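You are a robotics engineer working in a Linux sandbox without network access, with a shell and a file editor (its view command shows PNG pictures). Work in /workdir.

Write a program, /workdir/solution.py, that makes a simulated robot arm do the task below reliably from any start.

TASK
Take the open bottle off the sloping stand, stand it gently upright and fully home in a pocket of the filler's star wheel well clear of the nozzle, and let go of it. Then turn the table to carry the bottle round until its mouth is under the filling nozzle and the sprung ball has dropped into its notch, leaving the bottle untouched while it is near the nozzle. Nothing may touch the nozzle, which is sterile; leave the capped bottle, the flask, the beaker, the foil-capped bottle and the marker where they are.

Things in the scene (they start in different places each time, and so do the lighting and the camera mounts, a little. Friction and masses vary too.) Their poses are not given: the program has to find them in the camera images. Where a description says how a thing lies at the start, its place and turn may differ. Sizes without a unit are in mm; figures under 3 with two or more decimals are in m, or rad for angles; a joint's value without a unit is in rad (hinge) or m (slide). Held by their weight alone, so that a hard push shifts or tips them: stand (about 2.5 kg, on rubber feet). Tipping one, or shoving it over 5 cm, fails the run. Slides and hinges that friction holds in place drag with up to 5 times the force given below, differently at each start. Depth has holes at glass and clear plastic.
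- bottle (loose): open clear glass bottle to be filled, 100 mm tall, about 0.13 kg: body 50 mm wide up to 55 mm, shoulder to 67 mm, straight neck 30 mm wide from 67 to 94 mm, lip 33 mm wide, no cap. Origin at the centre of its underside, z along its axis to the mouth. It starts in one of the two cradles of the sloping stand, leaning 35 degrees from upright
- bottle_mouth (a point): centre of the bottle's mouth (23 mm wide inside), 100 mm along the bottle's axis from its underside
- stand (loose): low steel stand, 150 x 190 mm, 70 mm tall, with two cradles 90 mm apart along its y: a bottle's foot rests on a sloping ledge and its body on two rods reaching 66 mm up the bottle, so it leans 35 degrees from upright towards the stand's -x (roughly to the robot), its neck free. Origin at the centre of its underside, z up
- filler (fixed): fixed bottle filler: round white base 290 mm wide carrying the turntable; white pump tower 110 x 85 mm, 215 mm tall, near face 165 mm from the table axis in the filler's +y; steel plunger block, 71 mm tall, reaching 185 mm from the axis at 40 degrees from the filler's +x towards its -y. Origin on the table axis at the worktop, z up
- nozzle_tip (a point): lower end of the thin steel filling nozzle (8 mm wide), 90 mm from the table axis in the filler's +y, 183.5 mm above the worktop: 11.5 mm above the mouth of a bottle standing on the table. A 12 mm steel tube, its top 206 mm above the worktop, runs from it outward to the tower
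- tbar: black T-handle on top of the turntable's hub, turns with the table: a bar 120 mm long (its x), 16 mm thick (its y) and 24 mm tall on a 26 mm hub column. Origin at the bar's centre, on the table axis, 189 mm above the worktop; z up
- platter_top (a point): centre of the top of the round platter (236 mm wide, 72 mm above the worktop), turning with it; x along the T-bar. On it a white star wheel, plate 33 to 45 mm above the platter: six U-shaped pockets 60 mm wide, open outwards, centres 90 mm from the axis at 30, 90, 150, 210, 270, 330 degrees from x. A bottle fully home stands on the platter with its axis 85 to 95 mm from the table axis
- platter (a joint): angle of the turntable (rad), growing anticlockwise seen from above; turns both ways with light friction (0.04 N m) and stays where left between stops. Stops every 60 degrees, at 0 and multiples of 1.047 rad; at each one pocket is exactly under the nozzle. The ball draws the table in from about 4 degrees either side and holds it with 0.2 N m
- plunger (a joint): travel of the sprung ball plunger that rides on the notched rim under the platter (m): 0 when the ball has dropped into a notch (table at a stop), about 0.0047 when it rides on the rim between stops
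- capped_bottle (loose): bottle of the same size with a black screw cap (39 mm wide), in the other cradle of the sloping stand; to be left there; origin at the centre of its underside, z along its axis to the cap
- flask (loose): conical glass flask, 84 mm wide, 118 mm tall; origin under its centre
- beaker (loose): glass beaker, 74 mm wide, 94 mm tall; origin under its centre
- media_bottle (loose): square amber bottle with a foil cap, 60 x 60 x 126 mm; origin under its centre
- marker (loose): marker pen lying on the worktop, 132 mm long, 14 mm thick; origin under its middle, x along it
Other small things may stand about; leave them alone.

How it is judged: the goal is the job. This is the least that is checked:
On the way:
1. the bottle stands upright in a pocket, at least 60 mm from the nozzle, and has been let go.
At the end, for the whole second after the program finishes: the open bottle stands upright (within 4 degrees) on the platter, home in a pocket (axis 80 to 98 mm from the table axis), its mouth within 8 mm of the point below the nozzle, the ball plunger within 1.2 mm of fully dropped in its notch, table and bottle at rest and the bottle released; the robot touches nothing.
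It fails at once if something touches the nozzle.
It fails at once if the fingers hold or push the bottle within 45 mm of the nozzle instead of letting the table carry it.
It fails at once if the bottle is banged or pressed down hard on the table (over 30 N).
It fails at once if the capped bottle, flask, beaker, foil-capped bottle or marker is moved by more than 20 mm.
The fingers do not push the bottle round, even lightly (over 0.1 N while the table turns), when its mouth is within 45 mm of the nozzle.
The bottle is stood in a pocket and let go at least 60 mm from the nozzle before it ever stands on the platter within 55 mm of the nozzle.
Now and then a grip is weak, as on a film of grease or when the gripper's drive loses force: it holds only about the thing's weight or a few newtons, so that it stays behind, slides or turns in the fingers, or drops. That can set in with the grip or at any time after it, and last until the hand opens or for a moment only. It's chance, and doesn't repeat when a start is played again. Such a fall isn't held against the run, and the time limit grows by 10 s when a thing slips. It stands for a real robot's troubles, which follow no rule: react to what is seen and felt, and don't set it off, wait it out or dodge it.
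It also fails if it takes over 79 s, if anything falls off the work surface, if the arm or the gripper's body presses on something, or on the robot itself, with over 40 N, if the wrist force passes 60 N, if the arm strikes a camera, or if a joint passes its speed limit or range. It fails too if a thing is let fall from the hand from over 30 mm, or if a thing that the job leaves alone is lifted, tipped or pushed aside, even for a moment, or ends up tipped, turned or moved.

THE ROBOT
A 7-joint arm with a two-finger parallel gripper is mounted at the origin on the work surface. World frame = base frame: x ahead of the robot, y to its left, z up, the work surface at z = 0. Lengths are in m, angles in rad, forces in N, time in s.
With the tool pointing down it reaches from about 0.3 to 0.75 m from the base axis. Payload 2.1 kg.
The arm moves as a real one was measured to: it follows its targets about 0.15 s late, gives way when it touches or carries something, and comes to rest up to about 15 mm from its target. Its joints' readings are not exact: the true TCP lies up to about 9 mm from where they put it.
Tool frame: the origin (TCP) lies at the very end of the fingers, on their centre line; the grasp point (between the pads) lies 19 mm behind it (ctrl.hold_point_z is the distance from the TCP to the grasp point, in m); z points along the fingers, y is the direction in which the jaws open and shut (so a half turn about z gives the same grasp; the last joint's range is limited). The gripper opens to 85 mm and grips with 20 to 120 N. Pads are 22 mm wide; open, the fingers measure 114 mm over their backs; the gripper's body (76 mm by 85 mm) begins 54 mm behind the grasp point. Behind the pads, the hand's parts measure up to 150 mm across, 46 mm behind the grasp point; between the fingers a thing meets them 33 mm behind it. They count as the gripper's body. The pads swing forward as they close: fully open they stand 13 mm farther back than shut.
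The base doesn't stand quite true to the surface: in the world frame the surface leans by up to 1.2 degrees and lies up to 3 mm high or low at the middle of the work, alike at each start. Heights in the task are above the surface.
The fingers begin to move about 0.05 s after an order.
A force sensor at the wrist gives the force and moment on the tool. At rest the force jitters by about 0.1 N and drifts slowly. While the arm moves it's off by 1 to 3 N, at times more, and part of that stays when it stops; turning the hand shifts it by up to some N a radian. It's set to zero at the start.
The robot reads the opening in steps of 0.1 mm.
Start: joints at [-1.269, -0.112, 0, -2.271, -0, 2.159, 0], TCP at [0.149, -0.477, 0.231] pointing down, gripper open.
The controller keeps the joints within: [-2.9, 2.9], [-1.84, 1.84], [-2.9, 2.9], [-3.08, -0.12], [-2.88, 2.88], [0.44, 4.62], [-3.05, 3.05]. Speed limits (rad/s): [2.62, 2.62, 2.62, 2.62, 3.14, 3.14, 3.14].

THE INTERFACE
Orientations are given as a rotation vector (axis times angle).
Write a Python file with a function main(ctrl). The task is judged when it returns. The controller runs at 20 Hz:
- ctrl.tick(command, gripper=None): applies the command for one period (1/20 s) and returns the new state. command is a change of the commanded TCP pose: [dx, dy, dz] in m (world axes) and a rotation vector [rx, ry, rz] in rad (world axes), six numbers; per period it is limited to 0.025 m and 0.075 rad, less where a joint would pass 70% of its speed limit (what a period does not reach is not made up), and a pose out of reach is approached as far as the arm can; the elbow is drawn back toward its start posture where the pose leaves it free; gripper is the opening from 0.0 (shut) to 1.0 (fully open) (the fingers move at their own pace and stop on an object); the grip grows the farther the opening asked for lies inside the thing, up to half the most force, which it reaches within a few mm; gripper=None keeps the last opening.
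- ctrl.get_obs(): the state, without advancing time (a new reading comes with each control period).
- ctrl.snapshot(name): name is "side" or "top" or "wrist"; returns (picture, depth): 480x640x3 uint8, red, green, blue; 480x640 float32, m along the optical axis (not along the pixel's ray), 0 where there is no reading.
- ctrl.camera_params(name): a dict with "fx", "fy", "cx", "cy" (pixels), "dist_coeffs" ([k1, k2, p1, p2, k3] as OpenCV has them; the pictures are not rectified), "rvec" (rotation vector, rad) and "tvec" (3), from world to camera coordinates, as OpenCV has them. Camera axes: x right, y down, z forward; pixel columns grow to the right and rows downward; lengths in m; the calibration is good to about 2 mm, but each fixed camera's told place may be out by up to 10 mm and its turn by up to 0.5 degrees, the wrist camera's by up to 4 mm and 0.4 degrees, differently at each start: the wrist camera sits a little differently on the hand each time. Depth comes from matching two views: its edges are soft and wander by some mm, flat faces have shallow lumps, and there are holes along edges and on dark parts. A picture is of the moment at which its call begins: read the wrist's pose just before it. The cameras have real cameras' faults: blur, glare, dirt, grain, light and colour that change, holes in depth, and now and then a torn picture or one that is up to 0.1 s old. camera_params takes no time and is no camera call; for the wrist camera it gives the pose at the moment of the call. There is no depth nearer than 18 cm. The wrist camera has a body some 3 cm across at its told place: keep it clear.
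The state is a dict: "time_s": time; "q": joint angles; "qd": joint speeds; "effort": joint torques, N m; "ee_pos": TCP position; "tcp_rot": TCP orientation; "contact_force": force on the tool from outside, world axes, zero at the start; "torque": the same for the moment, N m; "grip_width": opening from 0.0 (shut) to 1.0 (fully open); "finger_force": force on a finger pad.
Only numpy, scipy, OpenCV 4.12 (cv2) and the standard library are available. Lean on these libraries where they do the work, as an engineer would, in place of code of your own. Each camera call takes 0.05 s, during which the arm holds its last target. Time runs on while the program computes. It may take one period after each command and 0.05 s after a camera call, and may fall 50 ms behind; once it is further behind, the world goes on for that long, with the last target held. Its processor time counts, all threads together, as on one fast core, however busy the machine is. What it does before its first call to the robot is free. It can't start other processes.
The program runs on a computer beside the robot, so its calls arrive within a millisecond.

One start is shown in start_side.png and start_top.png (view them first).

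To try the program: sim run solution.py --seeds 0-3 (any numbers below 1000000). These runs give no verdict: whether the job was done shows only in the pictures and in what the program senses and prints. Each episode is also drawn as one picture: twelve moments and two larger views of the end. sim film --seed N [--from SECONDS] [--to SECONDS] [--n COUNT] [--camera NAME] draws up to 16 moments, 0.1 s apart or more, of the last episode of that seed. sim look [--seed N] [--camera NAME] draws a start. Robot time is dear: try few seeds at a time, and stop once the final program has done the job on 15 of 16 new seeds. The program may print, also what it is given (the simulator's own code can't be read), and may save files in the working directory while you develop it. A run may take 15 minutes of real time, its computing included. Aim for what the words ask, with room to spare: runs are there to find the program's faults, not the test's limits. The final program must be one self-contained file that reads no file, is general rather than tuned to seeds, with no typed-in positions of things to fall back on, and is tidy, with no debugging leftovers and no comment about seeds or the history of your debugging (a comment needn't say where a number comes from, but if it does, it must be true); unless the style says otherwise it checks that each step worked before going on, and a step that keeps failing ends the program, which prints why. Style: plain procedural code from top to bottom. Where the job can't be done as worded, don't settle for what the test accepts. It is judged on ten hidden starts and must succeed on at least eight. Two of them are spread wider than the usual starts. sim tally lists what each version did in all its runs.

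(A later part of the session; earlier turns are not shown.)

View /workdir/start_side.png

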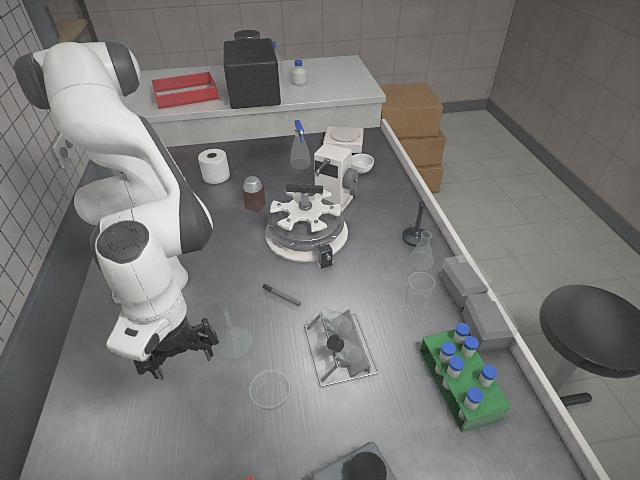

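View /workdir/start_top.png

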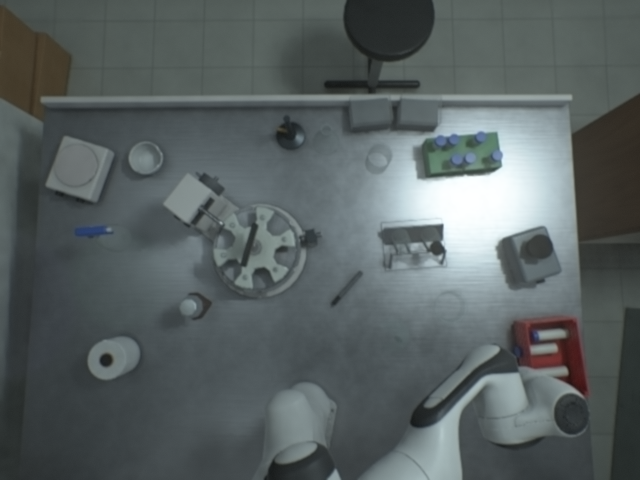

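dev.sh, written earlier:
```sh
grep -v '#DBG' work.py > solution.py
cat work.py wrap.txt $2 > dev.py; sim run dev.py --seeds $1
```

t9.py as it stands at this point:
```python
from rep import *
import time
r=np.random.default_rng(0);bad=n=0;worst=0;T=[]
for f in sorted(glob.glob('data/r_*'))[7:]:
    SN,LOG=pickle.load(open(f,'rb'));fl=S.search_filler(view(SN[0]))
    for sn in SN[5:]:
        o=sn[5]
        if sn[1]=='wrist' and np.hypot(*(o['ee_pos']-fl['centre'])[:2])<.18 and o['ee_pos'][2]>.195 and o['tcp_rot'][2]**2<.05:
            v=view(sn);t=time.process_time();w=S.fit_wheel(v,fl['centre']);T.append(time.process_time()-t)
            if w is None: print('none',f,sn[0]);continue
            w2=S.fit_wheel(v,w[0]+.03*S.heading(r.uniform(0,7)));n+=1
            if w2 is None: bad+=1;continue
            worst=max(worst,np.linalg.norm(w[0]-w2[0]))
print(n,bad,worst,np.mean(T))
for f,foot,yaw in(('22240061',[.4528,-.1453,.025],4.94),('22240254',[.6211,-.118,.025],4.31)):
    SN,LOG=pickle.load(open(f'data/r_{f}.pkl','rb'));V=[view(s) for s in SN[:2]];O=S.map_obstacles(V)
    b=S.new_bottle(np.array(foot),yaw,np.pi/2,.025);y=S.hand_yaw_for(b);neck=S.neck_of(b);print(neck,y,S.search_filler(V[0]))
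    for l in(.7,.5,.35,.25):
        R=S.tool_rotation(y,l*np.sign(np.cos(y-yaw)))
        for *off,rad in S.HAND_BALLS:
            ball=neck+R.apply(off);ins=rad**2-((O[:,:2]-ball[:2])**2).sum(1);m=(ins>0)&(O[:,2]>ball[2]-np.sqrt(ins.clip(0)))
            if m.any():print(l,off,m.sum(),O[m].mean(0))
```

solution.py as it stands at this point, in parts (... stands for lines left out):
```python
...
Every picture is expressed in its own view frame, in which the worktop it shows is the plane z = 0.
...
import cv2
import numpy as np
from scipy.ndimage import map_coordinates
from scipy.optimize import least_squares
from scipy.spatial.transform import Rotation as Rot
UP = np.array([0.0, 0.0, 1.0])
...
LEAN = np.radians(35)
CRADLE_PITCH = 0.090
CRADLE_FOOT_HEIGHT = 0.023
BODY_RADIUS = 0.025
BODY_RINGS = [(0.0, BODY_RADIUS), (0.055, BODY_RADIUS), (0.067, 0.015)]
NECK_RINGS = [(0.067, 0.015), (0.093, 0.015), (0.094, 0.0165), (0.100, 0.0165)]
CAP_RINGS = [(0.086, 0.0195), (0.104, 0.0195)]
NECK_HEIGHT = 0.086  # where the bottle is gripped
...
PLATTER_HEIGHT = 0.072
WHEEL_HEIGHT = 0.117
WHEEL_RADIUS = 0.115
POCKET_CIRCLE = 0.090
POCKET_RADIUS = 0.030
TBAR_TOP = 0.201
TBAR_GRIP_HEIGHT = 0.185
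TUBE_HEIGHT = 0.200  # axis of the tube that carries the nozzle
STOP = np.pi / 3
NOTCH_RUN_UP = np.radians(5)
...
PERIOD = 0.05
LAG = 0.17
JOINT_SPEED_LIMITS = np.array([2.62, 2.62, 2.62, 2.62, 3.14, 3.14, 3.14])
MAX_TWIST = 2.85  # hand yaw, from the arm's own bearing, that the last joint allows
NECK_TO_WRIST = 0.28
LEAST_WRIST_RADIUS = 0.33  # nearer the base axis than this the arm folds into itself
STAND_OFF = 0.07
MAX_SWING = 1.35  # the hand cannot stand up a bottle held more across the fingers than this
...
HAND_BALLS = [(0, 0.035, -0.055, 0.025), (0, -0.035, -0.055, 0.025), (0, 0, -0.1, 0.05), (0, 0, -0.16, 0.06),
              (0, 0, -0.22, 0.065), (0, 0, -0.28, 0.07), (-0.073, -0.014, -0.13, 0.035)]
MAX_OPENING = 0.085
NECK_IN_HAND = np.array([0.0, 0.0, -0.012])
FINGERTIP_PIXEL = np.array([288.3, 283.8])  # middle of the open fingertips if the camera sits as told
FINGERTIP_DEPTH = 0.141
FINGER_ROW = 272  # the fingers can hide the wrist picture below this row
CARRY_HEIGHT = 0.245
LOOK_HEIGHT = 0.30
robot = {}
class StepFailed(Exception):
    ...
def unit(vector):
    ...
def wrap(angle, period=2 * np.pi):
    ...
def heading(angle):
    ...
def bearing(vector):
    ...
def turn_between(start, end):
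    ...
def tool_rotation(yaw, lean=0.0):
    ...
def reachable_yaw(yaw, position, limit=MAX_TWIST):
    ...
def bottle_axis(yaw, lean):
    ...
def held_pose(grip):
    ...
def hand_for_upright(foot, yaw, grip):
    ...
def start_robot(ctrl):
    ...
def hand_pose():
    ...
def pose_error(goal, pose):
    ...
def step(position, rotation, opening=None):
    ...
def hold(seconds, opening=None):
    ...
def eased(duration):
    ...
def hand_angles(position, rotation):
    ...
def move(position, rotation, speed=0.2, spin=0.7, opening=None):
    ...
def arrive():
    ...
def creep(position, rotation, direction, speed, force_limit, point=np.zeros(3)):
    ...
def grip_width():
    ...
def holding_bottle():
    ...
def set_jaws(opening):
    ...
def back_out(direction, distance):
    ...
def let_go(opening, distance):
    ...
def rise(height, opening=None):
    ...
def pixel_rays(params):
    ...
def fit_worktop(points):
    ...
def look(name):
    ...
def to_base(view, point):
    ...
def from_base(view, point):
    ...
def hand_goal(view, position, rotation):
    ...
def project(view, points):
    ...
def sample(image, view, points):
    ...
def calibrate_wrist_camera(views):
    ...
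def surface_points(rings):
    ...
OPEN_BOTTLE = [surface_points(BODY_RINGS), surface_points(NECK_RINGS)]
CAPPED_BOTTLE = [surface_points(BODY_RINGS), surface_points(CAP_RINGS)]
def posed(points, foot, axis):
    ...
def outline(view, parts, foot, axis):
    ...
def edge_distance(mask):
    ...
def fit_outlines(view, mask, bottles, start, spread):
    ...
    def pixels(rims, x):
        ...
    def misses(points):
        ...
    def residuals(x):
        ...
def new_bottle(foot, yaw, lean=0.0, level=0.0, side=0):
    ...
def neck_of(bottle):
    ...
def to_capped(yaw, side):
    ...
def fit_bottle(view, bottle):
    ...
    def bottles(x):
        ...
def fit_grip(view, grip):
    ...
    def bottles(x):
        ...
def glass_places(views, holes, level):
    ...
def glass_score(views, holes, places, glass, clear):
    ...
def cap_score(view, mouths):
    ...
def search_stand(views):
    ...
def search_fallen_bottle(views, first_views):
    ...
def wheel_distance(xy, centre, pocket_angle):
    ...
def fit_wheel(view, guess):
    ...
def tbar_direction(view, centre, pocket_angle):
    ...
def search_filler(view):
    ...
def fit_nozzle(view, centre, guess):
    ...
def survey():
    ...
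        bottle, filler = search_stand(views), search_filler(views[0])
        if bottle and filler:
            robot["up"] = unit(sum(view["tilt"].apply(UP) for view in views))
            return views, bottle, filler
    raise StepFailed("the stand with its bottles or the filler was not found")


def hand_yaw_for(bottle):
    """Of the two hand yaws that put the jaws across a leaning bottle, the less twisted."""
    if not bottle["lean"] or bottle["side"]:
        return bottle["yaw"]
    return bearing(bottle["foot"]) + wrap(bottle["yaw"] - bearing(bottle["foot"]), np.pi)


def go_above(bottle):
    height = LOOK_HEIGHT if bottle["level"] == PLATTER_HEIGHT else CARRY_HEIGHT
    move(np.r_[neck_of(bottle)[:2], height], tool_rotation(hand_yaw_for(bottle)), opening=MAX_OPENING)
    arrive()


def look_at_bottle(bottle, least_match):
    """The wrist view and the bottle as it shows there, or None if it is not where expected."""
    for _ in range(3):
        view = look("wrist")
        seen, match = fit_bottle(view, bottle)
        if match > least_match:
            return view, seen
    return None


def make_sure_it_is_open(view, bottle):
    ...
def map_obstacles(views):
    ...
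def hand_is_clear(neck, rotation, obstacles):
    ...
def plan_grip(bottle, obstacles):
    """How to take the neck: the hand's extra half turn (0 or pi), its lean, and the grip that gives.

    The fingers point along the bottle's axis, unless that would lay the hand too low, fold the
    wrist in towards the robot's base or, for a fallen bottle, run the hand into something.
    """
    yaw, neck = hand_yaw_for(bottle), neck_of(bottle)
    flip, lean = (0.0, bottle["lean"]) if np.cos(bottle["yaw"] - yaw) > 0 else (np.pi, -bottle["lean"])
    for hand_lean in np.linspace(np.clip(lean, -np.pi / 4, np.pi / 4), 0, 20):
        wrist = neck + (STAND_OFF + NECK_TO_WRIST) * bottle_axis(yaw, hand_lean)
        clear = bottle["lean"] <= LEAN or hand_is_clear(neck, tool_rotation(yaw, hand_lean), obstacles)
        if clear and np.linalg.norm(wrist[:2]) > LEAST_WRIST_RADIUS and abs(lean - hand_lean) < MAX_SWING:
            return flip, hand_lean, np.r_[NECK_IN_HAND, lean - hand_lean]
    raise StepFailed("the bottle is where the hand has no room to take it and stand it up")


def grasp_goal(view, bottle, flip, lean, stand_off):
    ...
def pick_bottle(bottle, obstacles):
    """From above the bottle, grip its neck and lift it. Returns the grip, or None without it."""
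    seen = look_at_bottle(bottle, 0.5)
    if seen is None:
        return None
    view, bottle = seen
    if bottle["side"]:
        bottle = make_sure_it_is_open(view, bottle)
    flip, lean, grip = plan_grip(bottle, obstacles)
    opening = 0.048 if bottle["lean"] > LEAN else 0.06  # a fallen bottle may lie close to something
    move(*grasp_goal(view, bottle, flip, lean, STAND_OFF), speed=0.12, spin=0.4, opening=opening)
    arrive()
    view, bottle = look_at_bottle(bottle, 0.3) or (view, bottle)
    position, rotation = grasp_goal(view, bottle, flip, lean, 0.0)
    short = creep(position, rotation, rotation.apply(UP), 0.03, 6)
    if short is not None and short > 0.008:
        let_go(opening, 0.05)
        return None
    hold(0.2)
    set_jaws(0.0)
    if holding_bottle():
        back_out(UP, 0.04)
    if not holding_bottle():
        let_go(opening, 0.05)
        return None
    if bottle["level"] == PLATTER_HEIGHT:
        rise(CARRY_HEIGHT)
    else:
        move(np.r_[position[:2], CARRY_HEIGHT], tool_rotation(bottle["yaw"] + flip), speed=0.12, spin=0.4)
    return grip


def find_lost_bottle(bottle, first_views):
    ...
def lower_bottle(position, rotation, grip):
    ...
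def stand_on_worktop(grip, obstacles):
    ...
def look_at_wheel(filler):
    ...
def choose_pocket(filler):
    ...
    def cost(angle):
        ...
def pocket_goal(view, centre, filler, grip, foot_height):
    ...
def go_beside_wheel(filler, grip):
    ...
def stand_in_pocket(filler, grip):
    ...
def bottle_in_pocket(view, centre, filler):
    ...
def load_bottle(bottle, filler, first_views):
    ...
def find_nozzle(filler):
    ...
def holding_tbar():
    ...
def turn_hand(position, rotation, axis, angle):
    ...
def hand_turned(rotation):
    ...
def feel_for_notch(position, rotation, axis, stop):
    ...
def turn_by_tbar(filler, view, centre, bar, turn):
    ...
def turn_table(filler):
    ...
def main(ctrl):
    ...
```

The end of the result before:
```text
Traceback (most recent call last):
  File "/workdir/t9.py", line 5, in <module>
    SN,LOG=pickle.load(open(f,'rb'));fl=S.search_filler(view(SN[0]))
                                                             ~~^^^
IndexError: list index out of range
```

```bash
cd /workdir; sed -i "s/SN,LOG=pickle.load(open(f,'rb'));fl=S.search_filler(view(SN\[0\]))/SN,LOG=pickle.load(open(f,'rb'))\n    if not SN: continue\n    fl=S.search_filler(view(SN[0]))/" t9.py; OMP_NUM_THREADS=1 python3 t9.py
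```

```text
208 0 5.704372894846237e-05 0.0366745374615384
[ 0.4334 -0.0615  0.025 ] -1.3431853071795858 {'centre': array([0.4834, 0.157 , 0.0058]), 'pocket': np.float64(0.41522280120566085), 'nozzle': np.float64(0.8913197066768357)}
0.7 [0, 0, -0.16] 15 [0.4286 0.075  0.1166]
0.7 [-0.073, -0.014, -0.13] 43 [0.4209 0.0802 0.0949]
0.5 [-0.073, -0.014, -0.13] 24 [0.4277 0.0755 0.1087]
0.35 [-0.073, -0.014, -0.13] 16 [0.4305 0.0712 0.1125]
0.25 [-0.073, -0.014, -0.13] 4 [0.4325 0.0691 0.1217]
[ 0.6548 -0.0389  0.025 ] 1.1684073464102065 {'centre': array([0.6053, 0.1353, 0.0066]), 'pocket': np.float64(0.5477546190697831), 'nozzle': np.float64(1.3409773970730279)}
0.7 [0, 0.035, -0.055] 6 [ 0.7026 -0.0057  0.0636]
0.7 [0, -0.035, -0.055] 10 [0.6357 0.0215 0.0767]
0.7 [0, 0, -0.1] 37 [0.6722 0.0327 0.0959]
0.7 [0, 0, -0.16] 23 [0.6644 0.0531 0.1159]
0.7 [0, 0, -0.22] 1 [0.6649 0.1316 0.1813]
0.5 [0, 0.035, -0.055] 1 [ 0.7001 -0.0036  0.0797]
0.5 [0, -0.035, -0.055] 5 [0.6257 0.0158 0.066 ]
0.5 [0, 0, -0.1] 25 [0.6724 0.0291 0.0978]
0.5 [0, 0, -0.16] 9 [0.6733 0.0421 0.1205]
0.35 [0, 0, -0.1] 6 [0.6653 0.0295 0.1062]
0.35 [0, 0, -0.16] 1 [0.6559 0.0196 0.1257]
0.25 [0, 0, -0.1] 1 [0.6559 0.0196 0.1257]
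```

```bash
cd /workdir; python3 - <<'E'
s=open('work.py').read()
i=s.index("    yaw, neck = hand_yaw_for(bottle), neck_of(bottle)");j=s.index('    raise StepFailed("the bottle is where')
s=s[:i]+'''    neck, fallen = neck_of(bottle), bottle["lean"] > LEAN
    for lean in np.linspace(min(bottle["lean"], np.pi / 4), max(bottle["lean"] - MAX_SWING, 0), 16):
        wrist = neck + (STAND_OFF + NECK_TO_WRIST) * bottle_axis(bottle["yaw"], lean)
        if np.linalg.norm(wrist[:2]) < LEAST_WRIST_RADIUS and lean > 0:
            continue
        for flip, sign in ((0.0, 1), (np.pi, -1)):
            yaw = bottle["yaw"] + flip
            if not fallen or (abs(wrap(yaw - bearing(neck))) < 2.2
                              and hand_is_clear(neck, tool_rotation(yaw, sign * lean), obstacles)):
                return flip, sign * lean, np.r_[NECK_IN_HAND, sign * (bottle["lean"] - lean)]
'''+s[j:]
i=s.index("def hand_yaw_for");j=s.index("def look_at_bottle")
s=s[:i]+'''def go_above(bottle):
    """Bring the open hand over the neck, with the bottle in the wrist camera's view."""
    neck, yaw = neck_of(bottle), bottle["yaw"]
    if bottle["lean"] > LEAN:
        yaw = bearing(neck) + wrap(yaw - bearing(neck), np.pi)
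    height = LOOK_HEIGHT if bottle["level"] == PLATTER_HEIGHT else CARRY_HEIGHT
    move(np.r_[neck[:2], height], tool_rotation(yaw), opening=MAX_OPENING)
    arrive()


'''+s[j:]
a='''    move(*grasp_goal(view, bottle, flip, lean, STAND_OFF), speed'''
s=s.replace(a,'''    upright = tool_rotation(bottle["yaw"] + flip)
    if np.linalg.norm(pose_error((0, upright), (0, robot["goal"][1]))[1:]) > 1:
        move(robot["goal"][0], upright, spin=1.0)
'''.replace('np.linalg.norm(pose_error((0, upright), (0, robot["goal"][1]))[1:])','(upright * robot["goal"][1].inv()).magnitude()')+a)
s=s.replace('CARRY_HEIGHT], tool_rotation(bottle["yaw"] + flip), speed','CARRY_HEIGHT], upright, speed')
open('work.py','w').write(s)
E
bash dev.sh 2 inj_drop2.txt | grep -v -e wheel -e drawn -e caps; cat solution.py
```

```text
seed 2: ran (21.72 s, 0.33 s of it while the program computed)
  peaks (forces smoothed over 0.04 s; joint_speed as a share of its limit): {'wrist_N': 3.42, 'joint_speed': 0.47}
  printed:
      0.1 stand 2.3586 {'foot': array([ 0.5394, -0.4554,  0.0223]), 'yaw': np.float64(-0.2617993877991494), 'lean': np.float64(0.6108652381980153), 'level': 0.023, 'side': 1}
      2.6 cal [-0.0004 -0.0018]
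      2.7 bottle [ 0.5199 -0.4616 -0.2949] 1.0
      4.8 bottle [ 0.5205 -0.4557 -0.2971] 0.8125
      8.2 at [-0.0011  0.0008  0.0016  0.0011 -0.0005  0.0004]
      8.6 grip 0.0282 59.8089 [-2.5244  2.0167  2.59  ]
     12.4 INJECT drop [ 0.4766 -0.2921  0.2469]
     14.4 The bottle is not in the hand: looking for it.
     17.4 fallen 1.7317 {'foot': array([ 0.4569, -0.1028,  0.0284]), 'yaw': np.float64(5.585053606381854), 'lean': 1.5707963267948966, 'level': 0.025, 'side': 0}
     20.4 bottle [ 0.4559 -0.1146  5.6069] 1.0
     20.4 Stopped: the bottle is where the hand has no room to take it and stand it up
    data/r_22253305.pkl
1 run
"""Move the open bottle from the sloping stand into the star wheel and turn it under the nozzle.

Glass leaves a hole in the depth image, so bottles are found by fitting their outline to the holes.
Every picture is expressed in its own view frame, in which the worktop it shows is the plane z = 0.
Each precise move is laid out from a wrist picture taken just before it, which cancels most of
the error in the arm's joint readings.
"""
import cv2
import numpy as np
from scipy.ndimage import map_coordinates
from scipy.optimize import least_squares
from scipy.spatial.transform import Rotation as Rot

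UP = np.array([0.0, 0.0, 1.0])

# Stand and bottles. Rings are (height along the bottle, radius).
LEAN = np.radians(35)
CRADLE_PITCH = 0.090
CRADLE_FOOT_HEIGHT = 0.023
BODY_RADIUS = 0.025
BODY_RINGS = [(0.0, BODY_RADIUS), (0.055, BODY_RADIUS), (0.067, 0.015)]
NECK_RINGS = [(0.067, 0.015), (0.093, 0.015), (0.094, 0.0165), (0.100, 0.0165)]
CAP_RINGS = [(0.086, 0.0195), (0.104, 0.0195)]
NECK_HEIGHT = 0.086  # where the bottle is gripped

# Filler.
PLATTER_HEIGHT = 0.072
WHEEL_HEIGHT = 0.117
WHEEL_RADIUS = 0.115
POCKET_CIRCLE = 0.090
POCKET_RADIUS = 0.030
TBAR_TOP = 0.201
TBAR_GRIP_HEIGHT = 0.185
TUBE_HEIGHT = 0.200  # axis of the tube that carries the nozzle
STOP = np.pi / 3
NOTCH_RUN_UP = np.radians(5)

# Arm, hand and wrist camera.
PERIOD = 0.05
LAG = 0.17
JOINT_SPEED_LIMITS = np.array([2.62, 2.62, 2.62, 2.62, 3.14, 3.14, 3.14])
MAX_TWIST = 2.85  # hand yaw, from the arm's own bearing, that the last joint allows
NECK_TO_WRIST = 0.28
LEAST_WRIST_RADIUS = 0.33  # nearer the base axis than this the arm folds into itself
STAND_OFF = 0.07
MAX_SWING = 1.35  # the hand cannot stand up a bottle held more across the fingers than this
# Balls (x, y, z from the gripped neck, radius) round the knuckles, body, wrist and camera.
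HAND_BALLS = [(0, 0.035, -0.055, 0.025), (0, -0.035, -0.055, 0.025), (0, 0, -0.1, 0.05), (0, 0, -0.16, 0.06),
              (0, 0, -0.22, 0.065), (0, 0, -0.28, 0.07), (-0.073, -0.014, -0.13, 0.035)]
MAX_OPENING = 0.085
NECK_IN_HAND = np.array([0.0, 0.0, -0.012])
FINGERTIP_PIXEL = np.array([288.3, 283.8])  # middle of the open fingertips if the camera sits as told
FINGERTIP_DEPTH = 0.141
FINGER_ROW = 272  # the fingers can hide the wrist picture below this row
CARRY_HEIGHT = 0.245
LOOK_HEIGHT = 0.30

robot = {}


class StepFailed(Exception):
    """A step of the job could not be done."""


# ---------------------------------------------------------------- geometry

def unit(vector):
    return vector / np.linalg.norm(vector)


def wrap(angle, period=2 * np.pi):
    return (angle + period / 2) % period - period / 2


def heading(angle):
    return np.array([np.cos(angle), np.sin(angle), 0.0])


def bearing(vector):
    return np.arctan2(vector[..., 1], vector[..., 0])


def turn_between(start, end):
    return Rot.align_vectors(end, start)[0]


def tool_rotation(yaw, lean=0.0):
    """Hand pointing down with its x axis at yaw, leaning back by lean."""
    return Rot.from_euler("ZYX", [yaw, -lean, np.pi])


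def reachable_yaw(yaw, position, limit=MAX_TWIST):
    return bearing(position) + np.clip(wrap(yaw - bearing(position)), -limit, limit)


def bottle_axis(yaw, lean):
    """Foot-to-mouth direction of a bottle that leans back from the direction yaw."""
    return np.cos(lean) * UP - np.sin(lean) * heading(yaw)


def held_pose(grip):
    """Foot and axis in the tool frame for grip = (x, y, z of the neck, swing about the jaws' axis)."""
    axis = -np.array([np.sin(grip[3]), 0.0, np.cos(grip[3])])
    return grip[:3] - NECK_HEIGHT * axis, axis


def hand_for_upright(foot, yaw, grip):
    """Hand pose that holds the bottle upright with its foot at the given place."""
    rotation = tool_rotation(yaw, -grip[3])
    return foot - rotation.apply(held_pose(grip)[0]), rotation


# ---------------------------------------------------------------- motion

def start_robot(ctrl):
    state = ctrl.get_obs()
    pose = (state["ee_pos"].copy(), Rot.from_rotvec(state["tcp_rot"]))
    robot.update(ctrl=ctrl, state=state, home=pose, goal=pose, sent=pose, trim=np.zeros(6),
                 rays={}, camera_shift=np.zeros(3), up=UP)


def hand_pose():
    return robot["state"]["ee_pos"], Rot.from_rotvec(robot["state"]["tcp_rot"])


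def pose_error(goal, pose):
    return np.r_[goal[0] - pose[0], (goal[1] * pose[1].inv()).as_rotvec()]


def step(position, rotation, opening=None):
    """Command a goal for one period. The trim added to it makes up for friction and sag."""
    limit = np.repeat([0.04, 0.15], 3)
    trim = robot["trim"] = robot["trim"].clip(-limit, limit)
    target = (position + trim[:3], Rot.from_rotvec(trim[3:]) * rotation)
    gripper = None if opening is None else opening / MAX_OPENING
    robot["state"] = robot["ctrl"].tick(pose_error(target, robot["sent"]), gripper)
    robot.update(goal=(position, rotation), sent=target)


def hold(seconds, opening=None):
    for _ in range(round(seconds / PERIOD)):
        step(*robot["goal"], opening)


def eased(duration):
    """Progress from 0 to 1, one value a period, soft at both ends and slower while a joint is fast."""
    phase = 0.0
    while phase < 1:
        load = max(abs(robot["state"]["qd"]) / JOINT_SPEED_LIMITS)
        phase = min(1.0, phase + PERIOD / max(duration, 0.3) * np.clip((0.6 - load) / 0.25, 0.15, 1))
        yield 0.5 - 0.5 * np.cos(np.pi * phase)


def hand_angles(position, rotation):
    """Yaw, pitch and roll of the hand, the yaw counted so that the last joint can follow it."""
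    yaw, pitch, roll = (rotation * Rot.from_euler("x", np.pi)).as_euler("ZYX")
    return np.array([reachable_yaw(yaw, position, np.pi), pitch, roll + np.pi])


def move(position, rotation, speed=0.2, spin=0.7, opening=None):
    """Move through free space; speed and spin are means over the way."""
    start, start_angles = robot["goal"][0], hand_angles(*robot["goal"])
    turn = hand_angles(position, rotation) - start_angles
    for s in eased(max(np.linalg.norm(position - start) / speed, np.linalg.norm(turn) / spin)):
        step(start + s * (position - start), Rot.from_euler("ZYX", start_angles + s * turn), opening)


def arrive():
    """Let the arm come to rest, and make up any large part of the way that it lost."""
    for _ in range(3):
        hold(0.4)
        error = pose_error(robot["goal"], hand_pose())
        if np.linalg.norm(error[:3]) < 0.02 and np.linalg.norm(error[3:]) < 0.08:
            return
        goal = robot["goal"]
        robot.update(goal=hand_pose(), sent=hand_pose(), trim=np.zeros(6))
        move(*goal, speed=0.06, spin=0.25)
    raise StepFailed("the arm cannot reach its goal")


def creep(position, rotation, direction, speed, force_limit, point=np.zeros(3)):
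    """Go slowly along a direction to a pose, keeping a point of the tool frame on its line.

    The arm does not stop on the way, so its joints' friction stays steady and can be trimmed out.
    Returns the distance that was left when something resisted, or None if nothing did.
    """
    forces = []
    for _ in range(3):
        hold(PERIOD)
        forces.append(robot["state"]["contact_force"])
    along = (robot["goal"][0] - position) @ direction
    for _ in range(int((3 * abs(along) / speed + 3) / PERIOD)):
        here, tool = hand_pose()
        miss = position + rotation.apply(point) - here - tool.apply(point)
        remaining = miss @ direction
        sideways = miss - remaining * direction
        if (np.mean(forces, axis=0) - robot["state"]["contact_force"]) @ direction > force_limit:
            step(position + (along - speed * LAG) * direction, rotation)
            return remaining
        if remaining < speed * LAG:
            step(position + along * direction, rotation)
            return None
        robot["trim"] += 0.14 * np.r_[sideways, (rotation * tool.inv()).as_rotvec()]
        along += speed * PERIOD * np.clip(1.5 - np.linalg.norm(sideways) / 0.004, 0.3, 1)
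        step(position + along * direction + np.clip(0.5 * sideways, -0.003, 0.003), rotation)
    raise StepFailed("the arm cannot reach its goal")


def grip_width():
    return robot["state"]["grip_width"] * MAX_OPENING


def holding_bottle():
    return 0.02 < grip_width() < 0.04


def set_jaws(opening):
    """Order an opening and wait for the fingers to stop."""
    hold(0.2, opening)
    for _ in range(25):
        before = grip_width()
        hold(0.1)
        if abs(grip_width() - before) < 0.0003:
            break


def back_out(direction, distance):
    """Creep away after an approach, whose trim no longer fits once the joints reverse."""
    robot.update(goal=(hand_pose()[0], robot["goal"][1]), trim=np.zeros(6))
    position, rotation = robot["goal"]
    if creep(position + distance * direction, rotation, direction, 0.05, 25) is not None:
        raise StepFailed("the hand is caught on something")


def let_go(opening, distance):
    """Open the hand and draw it straight back until the fingers are clear."""
    set_jaws(opening)
    back_out(-robot["goal"][1].apply(UP), distance)


def rise(height, opening=None):
    position, rotation = robot["goal"]
    move(np.r_[position[:2], max(height, position[2])], rotation, speed=0.13, opening=opening)


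# ---------------------------------------------------------------- cameras

def pixel_rays(params):
    matrix = np.array([[params["fx"], 0, params["cx"]], [0, params["fy"], params["cy"]], [0, 0, 1]])
    pixels = np.stack(np.meshgrid(np.arange(640.0), np.arange(480.0)), -1).reshape(-1, 1, 2)
    rays = cv2.undistortPoints(pixels, matrix, np.asarray(params["dist_coeffs"], float))
    return np.dstack([rays.reshape(480, 640, 2), np.ones((480, 640))]).astype(np.float32)


def fit_worktop(points):
    """Tilt and origin of the worktop among base-frame points."""
    x, y, z = points.T
    points = points[(abs(z) < 0.035) & (x > 0.1) & (x < 0.85) & (abs(y) < 0.65)]
    if len(points) < 200:
        raise StepFailed("the worktop is not in view")
    basis = np.c_[points[:, :2], np.ones(len(points))]
    keep = abs(points[:, 2] - np.median(points[:, 2])) < 0.015
    for band in (0.012, 0.008, 0.005, 0.004, 0.003, 0.003):
        plane = np.linalg.lstsq(basis[keep], points[keep, 2], rcond=None)[0]
        keep = abs(points[:, 2] - basis @ plane) < band
    return turn_between(UP, unit(np.r_[-plane[:2], 1.0])), plane[2] * UP


def look(name):
    """Take a depth picture and express it in its view frame."""
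    ctrl = robot["ctrl"]
    robot["state"] = ctrl.get_obs()
    params = ctrl.camera_params(name)
    depth = ctrl.snapshot(name)[1]
    if name not in robot["rays"]:
        robot["rays"][name] = pixel_rays(params)
    rays = robot["rays"][name]
    to_camera = Rot.from_rotvec(params["rvec"]).as_matrix()
    eye = (robot["camera_shift"] * (name == "wrist") - params["tvec"]) @ to_camera
    sparse = (rays[::5, ::5] * depth[::5, ::5, None])[depth[::5, ::5] > 0]
    tilt, origin = fit_worktop(sparse @ to_camera + eye)
    to_camera = to_camera @ tilt.as_matrix()
    eye = tilt.inv().apply(eye - origin)
    rays = rays @ to_camera.astype(np.float32)
    points = rays * depth[..., None] + eye.astype(np.float32)
    position, rotation = hand_pose()
    return dict(params=params, to_camera=to_camera, eye=eye, tilt=tilt, origin=origin, rays=rays,
                points=points, hole=depth == 0, height=np.where(depth > 0, points[..., 2], -1.0),
                tcp=tilt.inv().apply(position - origin), tool=tilt.inv() * rotation)


def to_base(view, point):
    return view["tilt"].apply(point) + view["origin"]


def from_base(view, point):
    return view["tilt"].inv().apply(point - view["origin"])


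def hand_goal(view, position, rotation):
    """Goal that brings the hand to a pose given in a wrist view.

    The joint readings misstate the hand's tilt, and with it the tilt of the view, so the way
    from the present place is laid out against the worktop as the fixed cameras see it.
    """
    way = turn_between(UP, robot["up"]).apply(position - view["tcp"])
    return to_base(view, view["tcp"]) + way, view["tilt"] * rotation


def project(view, points):
    params = view["params"]
    local = (points - view["eye"]) @ view["to_camera"].T
    flat = local[..., :2] / local[..., 2:]
    r2 = (flat ** 2).sum(-1, keepdims=True)
    k1, k2 = params["dist_coeffs"][:2]
    return flat * (1 + k1 * r2 + k2 * r2 ** 2) * [params["fx"], params["fy"]] + [params["cx"], params["cy"]]


def sample(image, view, points):
    pixels = np.rint(project(view, points)).astype(int)
    return image[pixels[..., 1].clip(0, 479), pixels[..., 0].clip(0, 639)]


def calibrate_wrist_camera(views):
    """Find how far the camera sits from its told place, from where the open fingertips show."""
    fingers = cv2.medianBlur(np.all([view["hole"] for view in views], axis=0).astype(np.uint8), 3)
    corners = []
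    for column in (180, 345):
        row = 310 - np.argmin(fingers[310::-1, column - 10:column + 5].mean(1) > 0.5) + 1
        corners.append((column + np.argmin(fingers[row + 4, column:]) - 1, row))
    offset = FINGERTIP_PIXEL - np.mean(corners, axis=0)
    params = views[0]["params"]
    shift = offset / [params["fx"], params["fy"]] * FINGERTIP_DEPTH
    if np.linalg.norm(shift) < 0.007:
        robot["camera_shift"] = np.r_[shift, 0.0]


# ---------------------------------------------------------------- finding the bottle

def surface_points(rings):
    angles = np.linspace(0, 2 * np.pi, 40, endpoint=False)
    levels = np.union1d([level for level, _ in rings], np.arange(rings[0][0], rings[-1][0], 0.008))
    radii = np.interp(levels, *zip(*rings))
    return np.concatenate([np.c_[r * np.cos(angles), r * np.sin(angles), np.full(len(angles), level)]
                           for level, r in zip(levels, radii)])


OPEN_BOTTLE = [surface_points(BODY_RINGS), surface_points(NECK_RINGS)]
CAPPED_BOTTLE = [surface_points(BODY_RINGS), surface_points(CAP_RINGS)]


def posed(points, foot, axis):
< truncated lines 369-655 >
...) for view in views], 0.05) + 0.07 * UP
    return to_base(top, np.concatenate([solid, glass]))


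def hand_is_clear(neck, rotation, obstacles):
    """Whether the hand, holding a neck at this place, stays above the obstacles."""
    for *offset, radius in HAND_BALLS:
        ball = neck + rotation.apply(offset)
        inside = radius ** 2 - ((obstacles[:, :2] - ball[:2]) ** 2).sum(1)
        if np.any((inside > 0) & (obstacles[:, 2] > ball[2] - np.sqrt(inside.clip(0)))):
            return False
    return True


def plan_grip(bottle, obstacles):
    """How to take the neck: the hand's extra half turn (0 or pi), its lean, and the grip that gives.

    The fingers point along the bottle's axis, unless that would lay the hand too low, fold the
    wrist in towards the robot's base or, for a fallen bottle, run the hand into something.
    """
    neck, fallen = neck_of(bottle), bottle["lean"] > LEAN
    for lean in np.linspace(min(bottle["lean"], np.pi / 4), max(bottle["lean"] - MAX_SWING, 0), 16):
        wrist = neck + (STAND_OFF + NECK_TO_WRIST) * bottle_axis(bottle["yaw"], lean)
        if np.linalg.norm(wrist[:2]) < LEAST_WRIST_RADIUS and lean > 0:
            continue
        for flip, sign in ((0.0, 1), (np.pi, -1)):
            yaw = bottle["yaw"] + flip
            if not fallen or (abs(wrap(yaw - bearing(neck))) < 2.2
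                              and hand_is_clear(neck, tool_rotation(yaw, sign * lean), obstacles)):
                return flip, sign * lean, np.r_[NECK_IN_HAND, sign * (bottle["lean"] - lean)]
    raise StepFailed("the bottle is where the hand has no room to take it and stand it up")


def grasp_goal(view, bottle, flip, lean, stand_off):
    """Hand goal stand_off short of gripping the neck."""
    rotation = tool_rotation(bottle["yaw"] + flip, lean)
    neck = neck_of(dict(bottle, foot=from_base(view, bottle["foot"])))
    return hand_goal(view, neck - rotation.apply(NECK_IN_HAND + stand_off * UP), rotation)


def pick_bottle(bottle, obstacles):
    """From above the bottle, grip its neck and lift it. Returns the grip, or None without it."""
    seen = look_at_bottle(bottle, 0.5)
    if seen is None:
        return None
    view, bottle = seen
    if bottle["side"]:
        bottle = make_sure_it_is_open(view, bottle)
    flip, lean, grip = plan_grip(bottle, obstacles)
    opening = 0.048 if bottle["lean"] > LEAN else 0.06  # a fallen bottle may lie close to something
    upright = tool_rotation(bottle["yaw"] + flip)
    if (upright * robot["goal"][1].inv()).magnitude() > 1:
        move(robot["goal"][0], upright, spin=1.0)
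    move(*grasp_goal(view, bottle, flip, lean, STAND_OFF), speed=0.12, spin=0.4, opening=opening)
    arrive()
    view, bottle = look_at_bottle(bottle, 0.3) or (view, bottle)
    position, rotation = grasp_goal(view, bottle, flip, lean, 0.0)
    short = creep(position, rotation, rotation.apply(UP), 0.03, 6)
    if short is not None and short > 0.008:
        let_go(opening, 0.05)
        return None
    hold(0.2)
    set_jaws(0.0)
    if holding_bottle():
        back_out(UP, 0.04)
    if not holding_bottle():
        let_go(opening, 0.05)
        return None
    if bottle["level"] == PLATTER_HEIGHT:
        rise(CARRY_HEIGHT)
    else:
        move(np.r_[position[:2], CARRY_HEIGHT], upright, speed=0.12, spin=0.4)
    return grip


def find_lost_bottle(bottle, first_views):
    """Look for the bottle where it was last at rest, and else all over. Ends above it."""
    rise(CARRY_HEIGHT, MAX_OPENING)
    if np.linalg.norm((robot["goal"][0] - bottle["foot"])[:2]) < 0.2:
        go_above(bottle)
        if look_at_bottle(bottle, 0.6):
            return bottle
    move(*robot["home"], speed=0.25, spin=0.9)
    for _ in range(4):
        hold(0.3)
        found = search_fallen_bottle([look("top"), look("side")], first_views)
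        if found:
            go_above(found)
            return found
    raise StepFailed("the bottle is lost: it neither lies nor stands where it can be seen")


def lower_bottle(position, rotation, grip):
    """Lower the bottle until it stands. Returns whether it touched down where expected."""
    overshoot = 0.012
    left = creep(position - overshoot * UP, rotation, -UP, 0.02, 2.5, held_pose(grip)[0])
    return left is None or left < overshoot + 0.015


def stand_on_worktop(grip, obstacles):
    """Stand a bottle that sits askew in the hand on a free spot, to be gripped afresh."""
    yaw = bearing(robot["goal"][0]).clip(-0.5, 0.0)
    move(0.56 * heading(yaw) + LOOK_HEIGHT * UP, tool_rotation(yaw))
    arrive()
    view = look("wrist")
    cell = 0.005
    grid = np.stack(np.meshgrid(np.arange(0.2, 0.8, cell), np.arange(-0.6, 0.3, cell), 0.0), -1)[:, :, 0]
    bare = cv2.medianBlur((abs(view["height"]) < 0.004).astype(np.uint8), 7)
    bare[[0, -1]] = bare[:, [0, -1]] = 0
    room = cv2.distanceTransform(sample(bare, view, grid), cv2.DIST_L2, 5) * cell
    best_radius = 0.5 - 0.09 * grip[3]  # farther out if the hand will lean towards the robot
    room[abs(np.linalg.norm(grid, axis=-1) - best_radius) > 0.06] = 0
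    spots = to_base(view, grid[room > 0.05][np.argsort(-room[room > 0.05])])
    for foot in spots[::5]:
        position, rotation = hand_for_upright(foot, bearing(foot), grip)
        if hand_is_clear(foot + NECK_HEIGHT * UP, rotation, obstacles):
            break
    else:
        raise StepFailed("there is no free spot to stand the bottle on")
    move(np.r_[position[:2], 0.2], rotation, spin=0.45)
    move(position + 0.035 * UP, rotation, speed=0.1)
    if holding_bottle() and not lower_bottle(position, rotation, grip):
        raise StepFailed("the bottle met something above the worktop")
    let_go(0.07, 0.04)
    return new_bottle(foot, bearing(foot))


# ---------------------------------------------------------------- loading and turning the table

def look_at_wheel(filler):
    """Update the filler's axis and pocket direction. Returns the wrist view and the axis in it."""
    for _ in range(4):
        view = look("wrist")
        wheel = fit_wheel(view, from_base(view, filler["centre"]))
        if wheel:
            filler["centre"] = to_base(view, wheel[0])
            filler["pocket"] += wrap(wheel[1] - filler["pocket"], STOP)
            return view, wheel[0]
    raise StepFailed("the star wheel is not seen")


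def choose_pocket(filler):
    """Direction of the pocket that needs the least turn while being well clear and in easy reach."""
    def cost(angle):
        turn = (filler["nozzle"] - angle) % (2 * np.pi)
        reach = np.linalg.norm((filler["centre"] + POCKET_CIRCLE * heading(angle))[:2])
        twist = abs(wrap(angle - bearing(filler["centre"])))
        too_near = max(0, np.radians(100) - abs(wrap(turn)))
        return turn + 20 * too_near + 50 * max(0, reach - 0.67) + 20 * max(0, twist - 2.5)

    return wrap(min(filler["pocket"] + STOP * np.arange(6), key=cost))


def pocket_goal(view, centre, filler, grip, foot_height):
    foot = centre + (POCKET_CIRCLE - 0.0005) * heading(filler["pocket"]) + foot_height * UP
    return hand_goal(view, *hand_for_upright(foot, filler["pocket"], grip))


def go_beside_wheel(filler, grip):
    """Hold the bottle over the bare worktop beside the pocket, and see how it sits in the hand."""
    for radius, aside in ((0.15, 0.0), (0.17, 0.35), (0.18, 0.7)):
        place = filler["centre"] + radius * heading(filler["pocket"] - aside) + CARRY_HEIGHT * UP
        move(place, tool_rotation(filler["pocket"]), spin=0.6)
        arrive()
        if not holding_bottle():
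            break
        grip, seen = fit_grip(look("wrist"), grip)
        if seen:
            break
    return grip


def stand_in_pocket(filler, grip):
    """Lower the bottle into the pocket and let go. Returns False if that had to be broken off."""
    width = grip_width()
    view, centre = look_at_wheel(filler)
    move(*pocket_goal(view, centre, filler, grip, WHEEL_HEIGHT + 0.055), speed=0.08)
    hold(0.2)
    over_rim = pocket_goal(view, centre, filler, grip, WHEEL_HEIGHT + 0.02)
    blocked = creep(*over_rim, -UP, 0.025, 4, held_pose(grip)[0]) is not None
    if not blocked and abs(grip_width() - width) < 0.001:
        hold(0.2)
        view, centre = look_at_wheel(filler)
        if lower_bottle(*pocket_goal(view, centre, filler, grip, PLATTER_HEIGHT), grip):
            let_go(0.07, 0.05)
            return True
    back_out(UP, 0.03)
    rise(CARRY_HEIGHT)
    return False


def bottle_in_pocket(view, centre, filler):
    """The bottle as seen standing in the pocket, or None, and how far outward of its centre."""
    middle = centre + POCKET_CIRCLE * heading(filler["pocket"]) + PLATTER_HEIGHT * UP
    bottle, match = fit_bottle(view, new_bottle(to_base(view, middle), filler["pocket"], level=PLATTER_HEIGHT))
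    offset = from_base(view, bottle["foot"]) - middle
    return (bottle if match > 0.45 else None), offset @ heading(filler["pocket"])


def load_bottle(bottle, filler, first_views):
    """Bring the bottle from wherever it rests until it is seen standing home in a pocket."""
    filler["pocket"] = choose_pocket(filler)
    obstacles, grip = map_obstacles(first_views), None
    for _ in range(5):
        if grip is None:
            grip = pick_bottle(bottle, obstacles)
        if holding_bottle() and grip is not None and abs(grip[3]) < 0.45:
            grip = go_beside_wheel(filler, grip)
        if not holding_bottle() or grip is None:
            print("The bottle is not in the hand: looking for it.")
            bottle, grip = find_lost_bottle(bottle, first_views), None
        elif not -0.13 < grip[3] < 0.45:
            print("The bottle sits askew in the hand: gripping it afresh.")
            bottle, grip = find_lost_bottle(stand_on_worktop(grip, obstacles), first_views), None
        elif stand_in_pocket(filler, grip) or not holding_bottle():
            rise(LOOK_HEIGHT, MAX_OPENING)
            arrive()
            for _ in range(3):
                placed, outward = bottle_in_pocket(*look_at_wheel(filler), filler)
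                if placed and -0.006 < outward < 0.0045:
                    return
            print("The bottle is not home in its pocket: taking it again.")
            bottle, grip = placed or find_lost_bottle(bottle, first_views), None
    raise StepFailed("the bottle could not be stood in a pocket")


def find_nozzle(filler):
    """Measure the nozzle's direction with the wrist camera facing the tower."""
    yaw = reachable_yaw(filler["nozzle"] + np.pi, filler["centre"], 2.5)
    move(filler["centre"] + LOOK_HEIGHT * UP, tool_rotation(yaw), spin=0.9)
    arrive()
    for _ in range(4):
        nozzle = fit_nozzle(*look_at_wheel(filler), filler["nozzle"])
        if nozzle is not None:
            filler["nozzle"] = nozzle
            return
    raise StepFailed("the nozzle is not seen")


def holding_tbar():
    return 0.008 < grip_width() < 0.02


def turn_hand(position, rotation, axis, angle):
    step(position, Rot.from_rotvec(angle * axis) * rotation)


def hand_turned(rotation):
    """Yaw of the hand from the given rotation."""
    position, tool = hand_pose()
    return hand_angles(position, tool)[0] - hand_angles(position, rotation)[0]


def feel_for_notch(position, rotation, axis, stop):
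    """Turn slowly on to the angle of a stop, until the ball is felt at the bottom of its notch.

    The table turns lightly while the ball runs down into the notch, and hard once it has to climb out.
    Returns whether that change was felt.
    """
    speed, least_drag = np.radians(3), np.inf
    for angle in np.arange(stop - NOTCH_RUN_UP, stop + 2 * NOTCH_RUN_UP, speed * PERIOD):
        turn_hand(position, rotation, axis, angle)
        past, drag = hand_turned(rotation) - stop, -robot["state"]["torque"] @ axis
        if past > np.radians(-3):
            least_drag = min(least_drag, drag)
        felt = past > np.radians(-1.5) and drag > least_drag + 0.2
        if felt or past > np.radians(2) or not holding_tbar():
            break
    turn_hand(position, rotation, axis, angle - speed * LAG)
    return felt


def turn_by_tbar(filler, view, centre, bar, turn):
    """Grip the T-bar over the axis, turn it as far as the wrist allows, let go and rise.

    Returns whether the ball was felt to drop into its notch at the end of the turn.
    """
    base = bearing(filler["centre"])
    yaw = base + wrap(bar + turn / 2 - base, np.pi) - turn / 2
    if abs(yaw - base) > MAX_TWIST:
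        yaw += np.pi * np.sign(turn)
    swing = np.clip(yaw + turn, base - MAX_TWIST, base + MAX_TWIST) - yaw
    move(*hand_goal(view, centre + 0.24 * UP, tool_rotation(yaw)), spin=0.9, opening=0.05)
    arrive()
    view, centre = look_at_wheel(filler)
    position, rotation = hand_goal(view, centre + TBAR_GRIP_HEIGHT * UP, tool_rotation(yaw))
    if creep(position, rotation, -UP, 0.03, 6) is None:
        hold(0.2)
        set_jaws(0.0)
    position, axis = robot["goal"][0], view["tilt"].apply(UP)
    for s in eased(abs(swing - NOTCH_RUN_UP) / 0.5):
        if not holding_tbar():
            print("The T-bar is not firmly in the hand: gripping it again.")
            break
        turn_hand(position, rotation, axis, s * (swing - NOTCH_RUN_UP))
    felt = holding_tbar() and abs(swing - turn) < 0.01 and feel_for_notch(position, rotation, axis, turn)
    hold(0.2)
    filler["pocket"] += hand_turned(rotation)
    let_go(0.06, 0.025)
    rise(LOOK_HEIGHT)
    arrive()
    return felt


def turn_table(filler):
    """Turn until the bottle's pocket is seen in line with the nozzle and the ball is in its notch."""
    felt = False
    for turns_made in range(5):
        view, centre = look_at_wheel(filler)
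        bar = tbar_direction(view, centre, filler["pocket"])
        if turns_made == 0:
            bar_to_pocket = filler["pocket"] - bar
        # The pockets look alike, so the T-bar tells how far the table really turned.
        filler["pocket"] += wrap(bar + bar_to_pocket - filler["pocket"], np.pi)
        turn = wrap(filler["nozzle"] - filler["pocket"])
        if abs(turn) < np.radians(1.0 if felt else 0.3):
            break
        if turns_made == 4:
            raise StepFailed("the table does not come to rest at the stop under the nozzle")
        felt = turn_by_tbar(filler, view, centre, bar, turn)
    body = centre + POCKET_CIRCLE * heading(filler["pocket"]) + np.linspace(0.1, 0.14, 9)[:, None] * UP
    if sample(view["hole"], view, body).mean() < 0.5:
        raise StepFailed("no bottle is seen under the nozzle")


def main(ctrl):
    start_robot(ctrl)
    try:
        first_views, bottle, filler = survey()
        start_view = look("wrist")
        go_above(bottle)
        calibrate_wrist_camera([start_view, look("wrist")])
        load_bottle(bottle, filler, first_views)
        find_nozzle(filler)
        turn_table(filler)
        print("Done: the bottle stands under the nozzle.")
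    except StepFailed as failure:
        print("Stopped:", failure)
```

```bash
cd /workdir; python3 - <<'E'
s=open('work.py').read()
def sub(a,b):
    global s
    assert a in s,a; s=s.replace(a,b)
sub("# nearer the base axis than this the arm folds into itself","# from the base axis; keeps the arm from folding into itself")
sub("rays={}, camera_shift","widths=[], rays={}, camera_shift")
sub("    robot.update(goal=(position, rotation), sent=target)\n","    robot.update(goal=(position, rotation), sent=target)\n    robot[\"widths\"].append(grip_width())\n")
sub('''def set_jaws(opening):''','''def grip_gave_way():
    """Whether the jaws have shifted since they were last set or this was last asked."""
    shifted = np.ptp(robot["widths"]) > 0.001
    robot["widths"] = [grip_width()]
    return shifted


def set_jaws(opening):''')
sub('''< 0.0003:
            break
''','''< 0.0003:
            break
    robot["widths"] = [grip_width()]
''')
sub('''    width = grip_width()
    view, centre = look_at_wheel(filler)
''','''    view, centre = look_at_wheel(filler)
''')
sub("    if not blocked and abs(grip_width() - width) < 0.001:","    if not blocked and not grip_gave_way():")
sub('''    back_out(UP, 0.03)
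''','''    print("The bottle slipped or met something on the way down: lifting again.")
    back_out(UP, 0.03)
''')
sub('''        grip, seen = fit_grip(''','''        if grip_gave_way():
            print("The grip gave way during the carry: measuring how the bottle now sits.")
        grip, seen = fit_grip(''')
sub('''< 0.0045:
''','''< 0.0045:
                    print(f"The bottle stands in its pocket, {1000 * (POCKET_CIRCLE + outward):.1f} mm from the axis.")
''')
sub('''        raise StepFailed("no bottle is seen under the nozzle")
''','''        raise StepFailed("no bottle is seen under the nozzle")
    print(f"The pocket is {np.degrees(abs(turn)):.1f} degrees from the nozzle; notch felt: {'yes' if felt else 'no'}.")
''')
sub("def reachable_yaw(yaw, position, limit=MAX_TWIST):",'def reachable_yaw(yaw, position, limit):')
sub('''limit):
    return bearing(position)''','''limit):
    """The yaw, counted from the arm's bearing towards position and kept within limit of it."""
    return bearing(position)''')
sub("# Stand and bottles. Rings","# Stand and bottles. Rings")
open('work.py','w').write(s)
E
cat > inj_swing.txt <<'E'
_pl=plan_grip;_c=[0]
def plan_grip(b,o):
    f,l,g=_pl(b,o);_c[0]+=1
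    return (f,l+0.25,g) if _c[0]==1 else (f,l,g)
E
echo "LEAST_WRIST_RADIUS=0.53" > inj_lean.txt
F='grep -v -e wheel -e drawn -e caps'; bash dev.sh 12 inj_swing.txt | $F; bash dev.sh 11 inj_lean.txt | $F
```

```text
seed 12: ran (67.91 s, 0.36 s of it while the program computed)
  peaks (forces smoothed over 0.04 s; joint_speed as a share of its limit): {'wrist_N': 7.61, 'joint_speed': 0.65}
  printed:
      0.1 stand 2.0918 {'foot': array([ 0.66  , -0.1586,  0.0213]), 'yaw': np.float64(0.08726646259971647), 'lean': np.float64(0.6108652381980153), 'level': 0.023, 'side': -1}
      3.6 cal [0.0009 0.0006]
      3.7 bottle [ 0.6559 -0.1757  0.101 ] 0.9885
      6.8 bottle [ 0.6506 -0.1683  0.0937] 0.5658
     10.5 at [-0.0002  0.0011  0.0015  0.0014 -0.0013 -0.0002]
     10.9 grip 0.0282 59.0691 [-2.3598  0.0985  2.0244]
     18.2 held [-0.0034 -0.0015 -0.015  -0.191 ] [-0.0197 -0.0015  0.0694] 1.0
     18.2 The bottle sits askew in the hand: gripping it afresh.
     21.1 spot [ 0.4599 -0.0049  0.0032] 0.1
     25.1 touch 0.0166 [-0.0008  0.0003 -0.0047  0.0035  0.0018 -0.0089]
     28.6 bottle [ 0.4624 -0.0139 -0.0108] 1.0
     28.7 bottle [ 0.4627 -0.014  -0.0108] 1.0
     30.0 bottle [ 0.4612 -0.0099 -0.0108] 1.0
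     33.1 at [-0.0002 -0.      0.0017  0.0006 -0.0001  0.0016]
     33.5 grip 0.0282 59.2677 [ 0.4939 -0.6583 -0.2791]
     39.2 held [-0.0017 -0.0014 -0.0143  0.021 ] [ 0.0002 -0.0014  0.0717] 1.0
     45.9 touch 0.0136 [-0.0002 -0.0004 -0.0016 -0.0011  0.0005  0.0004]
     49.0 bottle [ 0.5962  0.1057 -1.7222] 0.6757
     49.0 in pocket 0.0003 0.001 0.6757
     49.0 The bottle stands in its pocket, 90.3 mm from the axis.
     50.1 remaining 155.626 False
     56.0 bar 0.0146 [-0.7978 -0.3178  2.8409]
     63.7 notch 0.8693 0.08 0.324
     66.5 remaining -0.0617 True
     66.5 bottle [0.6605 0.2771 0.9897] 0.675
     66.5 in pocket 0.0029 0.0037 0.675
     66.5 The pocket is 0.1 degrees from the nozzle; notch felt: yes.
     66.5 Done: the bottle stands under the nozzle.
    data/r_22271619.pkl
1 run
seed 11: ran (40.48 s, 0.33 s of it while the program computed)
  peaks (forces smoothed over 0.04 s; joint_speed as a share of its limit): {'wrist_N': 10.73, 'joint_speed': 0.44}
  printed:
      0.1 stand 2.2898 {'foot': array([ 0.5846, -0.3353,  0.0244]), 'yaw': np.float64(-0.2617993877991494), 'lean': np.float64(0.6108652381980153), 'level': 0.023, 'side': -1}
      3.0 cal [-0.0012 -0.0018]
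      3.0 bottle [ 0.5825 -0.3387 -0.2021] 1.0
      4.4 bottle [ 0.5848 -0.3331 -0.195 ] 0.8889
      7.9 at [-0.0008  0.0003  0.0015 -0.0013  0.0013  0.0004]
      8.3 grip 0.0284 59.2759 [-0.8286  1.1709  1.6955]
     12.4 held [-0.0004 -0.0009 -0.0119  0.3306] [ 0.0275 -0.0009  0.0695] 1.0
     19.4 touch 0.0107 [-0.0001 -0.0001  0.0013 -0.001   0.      0.0007]
     22.6 bottle [ 0.5107 -0.0205 -0.9354] 0.7895
     22.6 in pocket -0.0 -0.0003 0.7895
     22.6 The bottle stands in its pocket, 90.0 mm from the axis.
     24.8 remaining 102.9235 False
     30.5 bar 0.0148 [-0.4699  1.4657  2.4296]
     36.4 notch 0.8557 0.1295 0.3539
     39.1 remaining -0.1253 True
     39.1 bottle [0.5128 0.1239 0.8671] 0.5476
     39.1 in pocket -0.0053 0.0006 0.5476
     39.1 The pocket is 0.1 degrees from the nozzle; notch felt: yes.
     39.1 Done: the bottle stands under the nozzle.
    data/r_22281307.pkl
1 run
```

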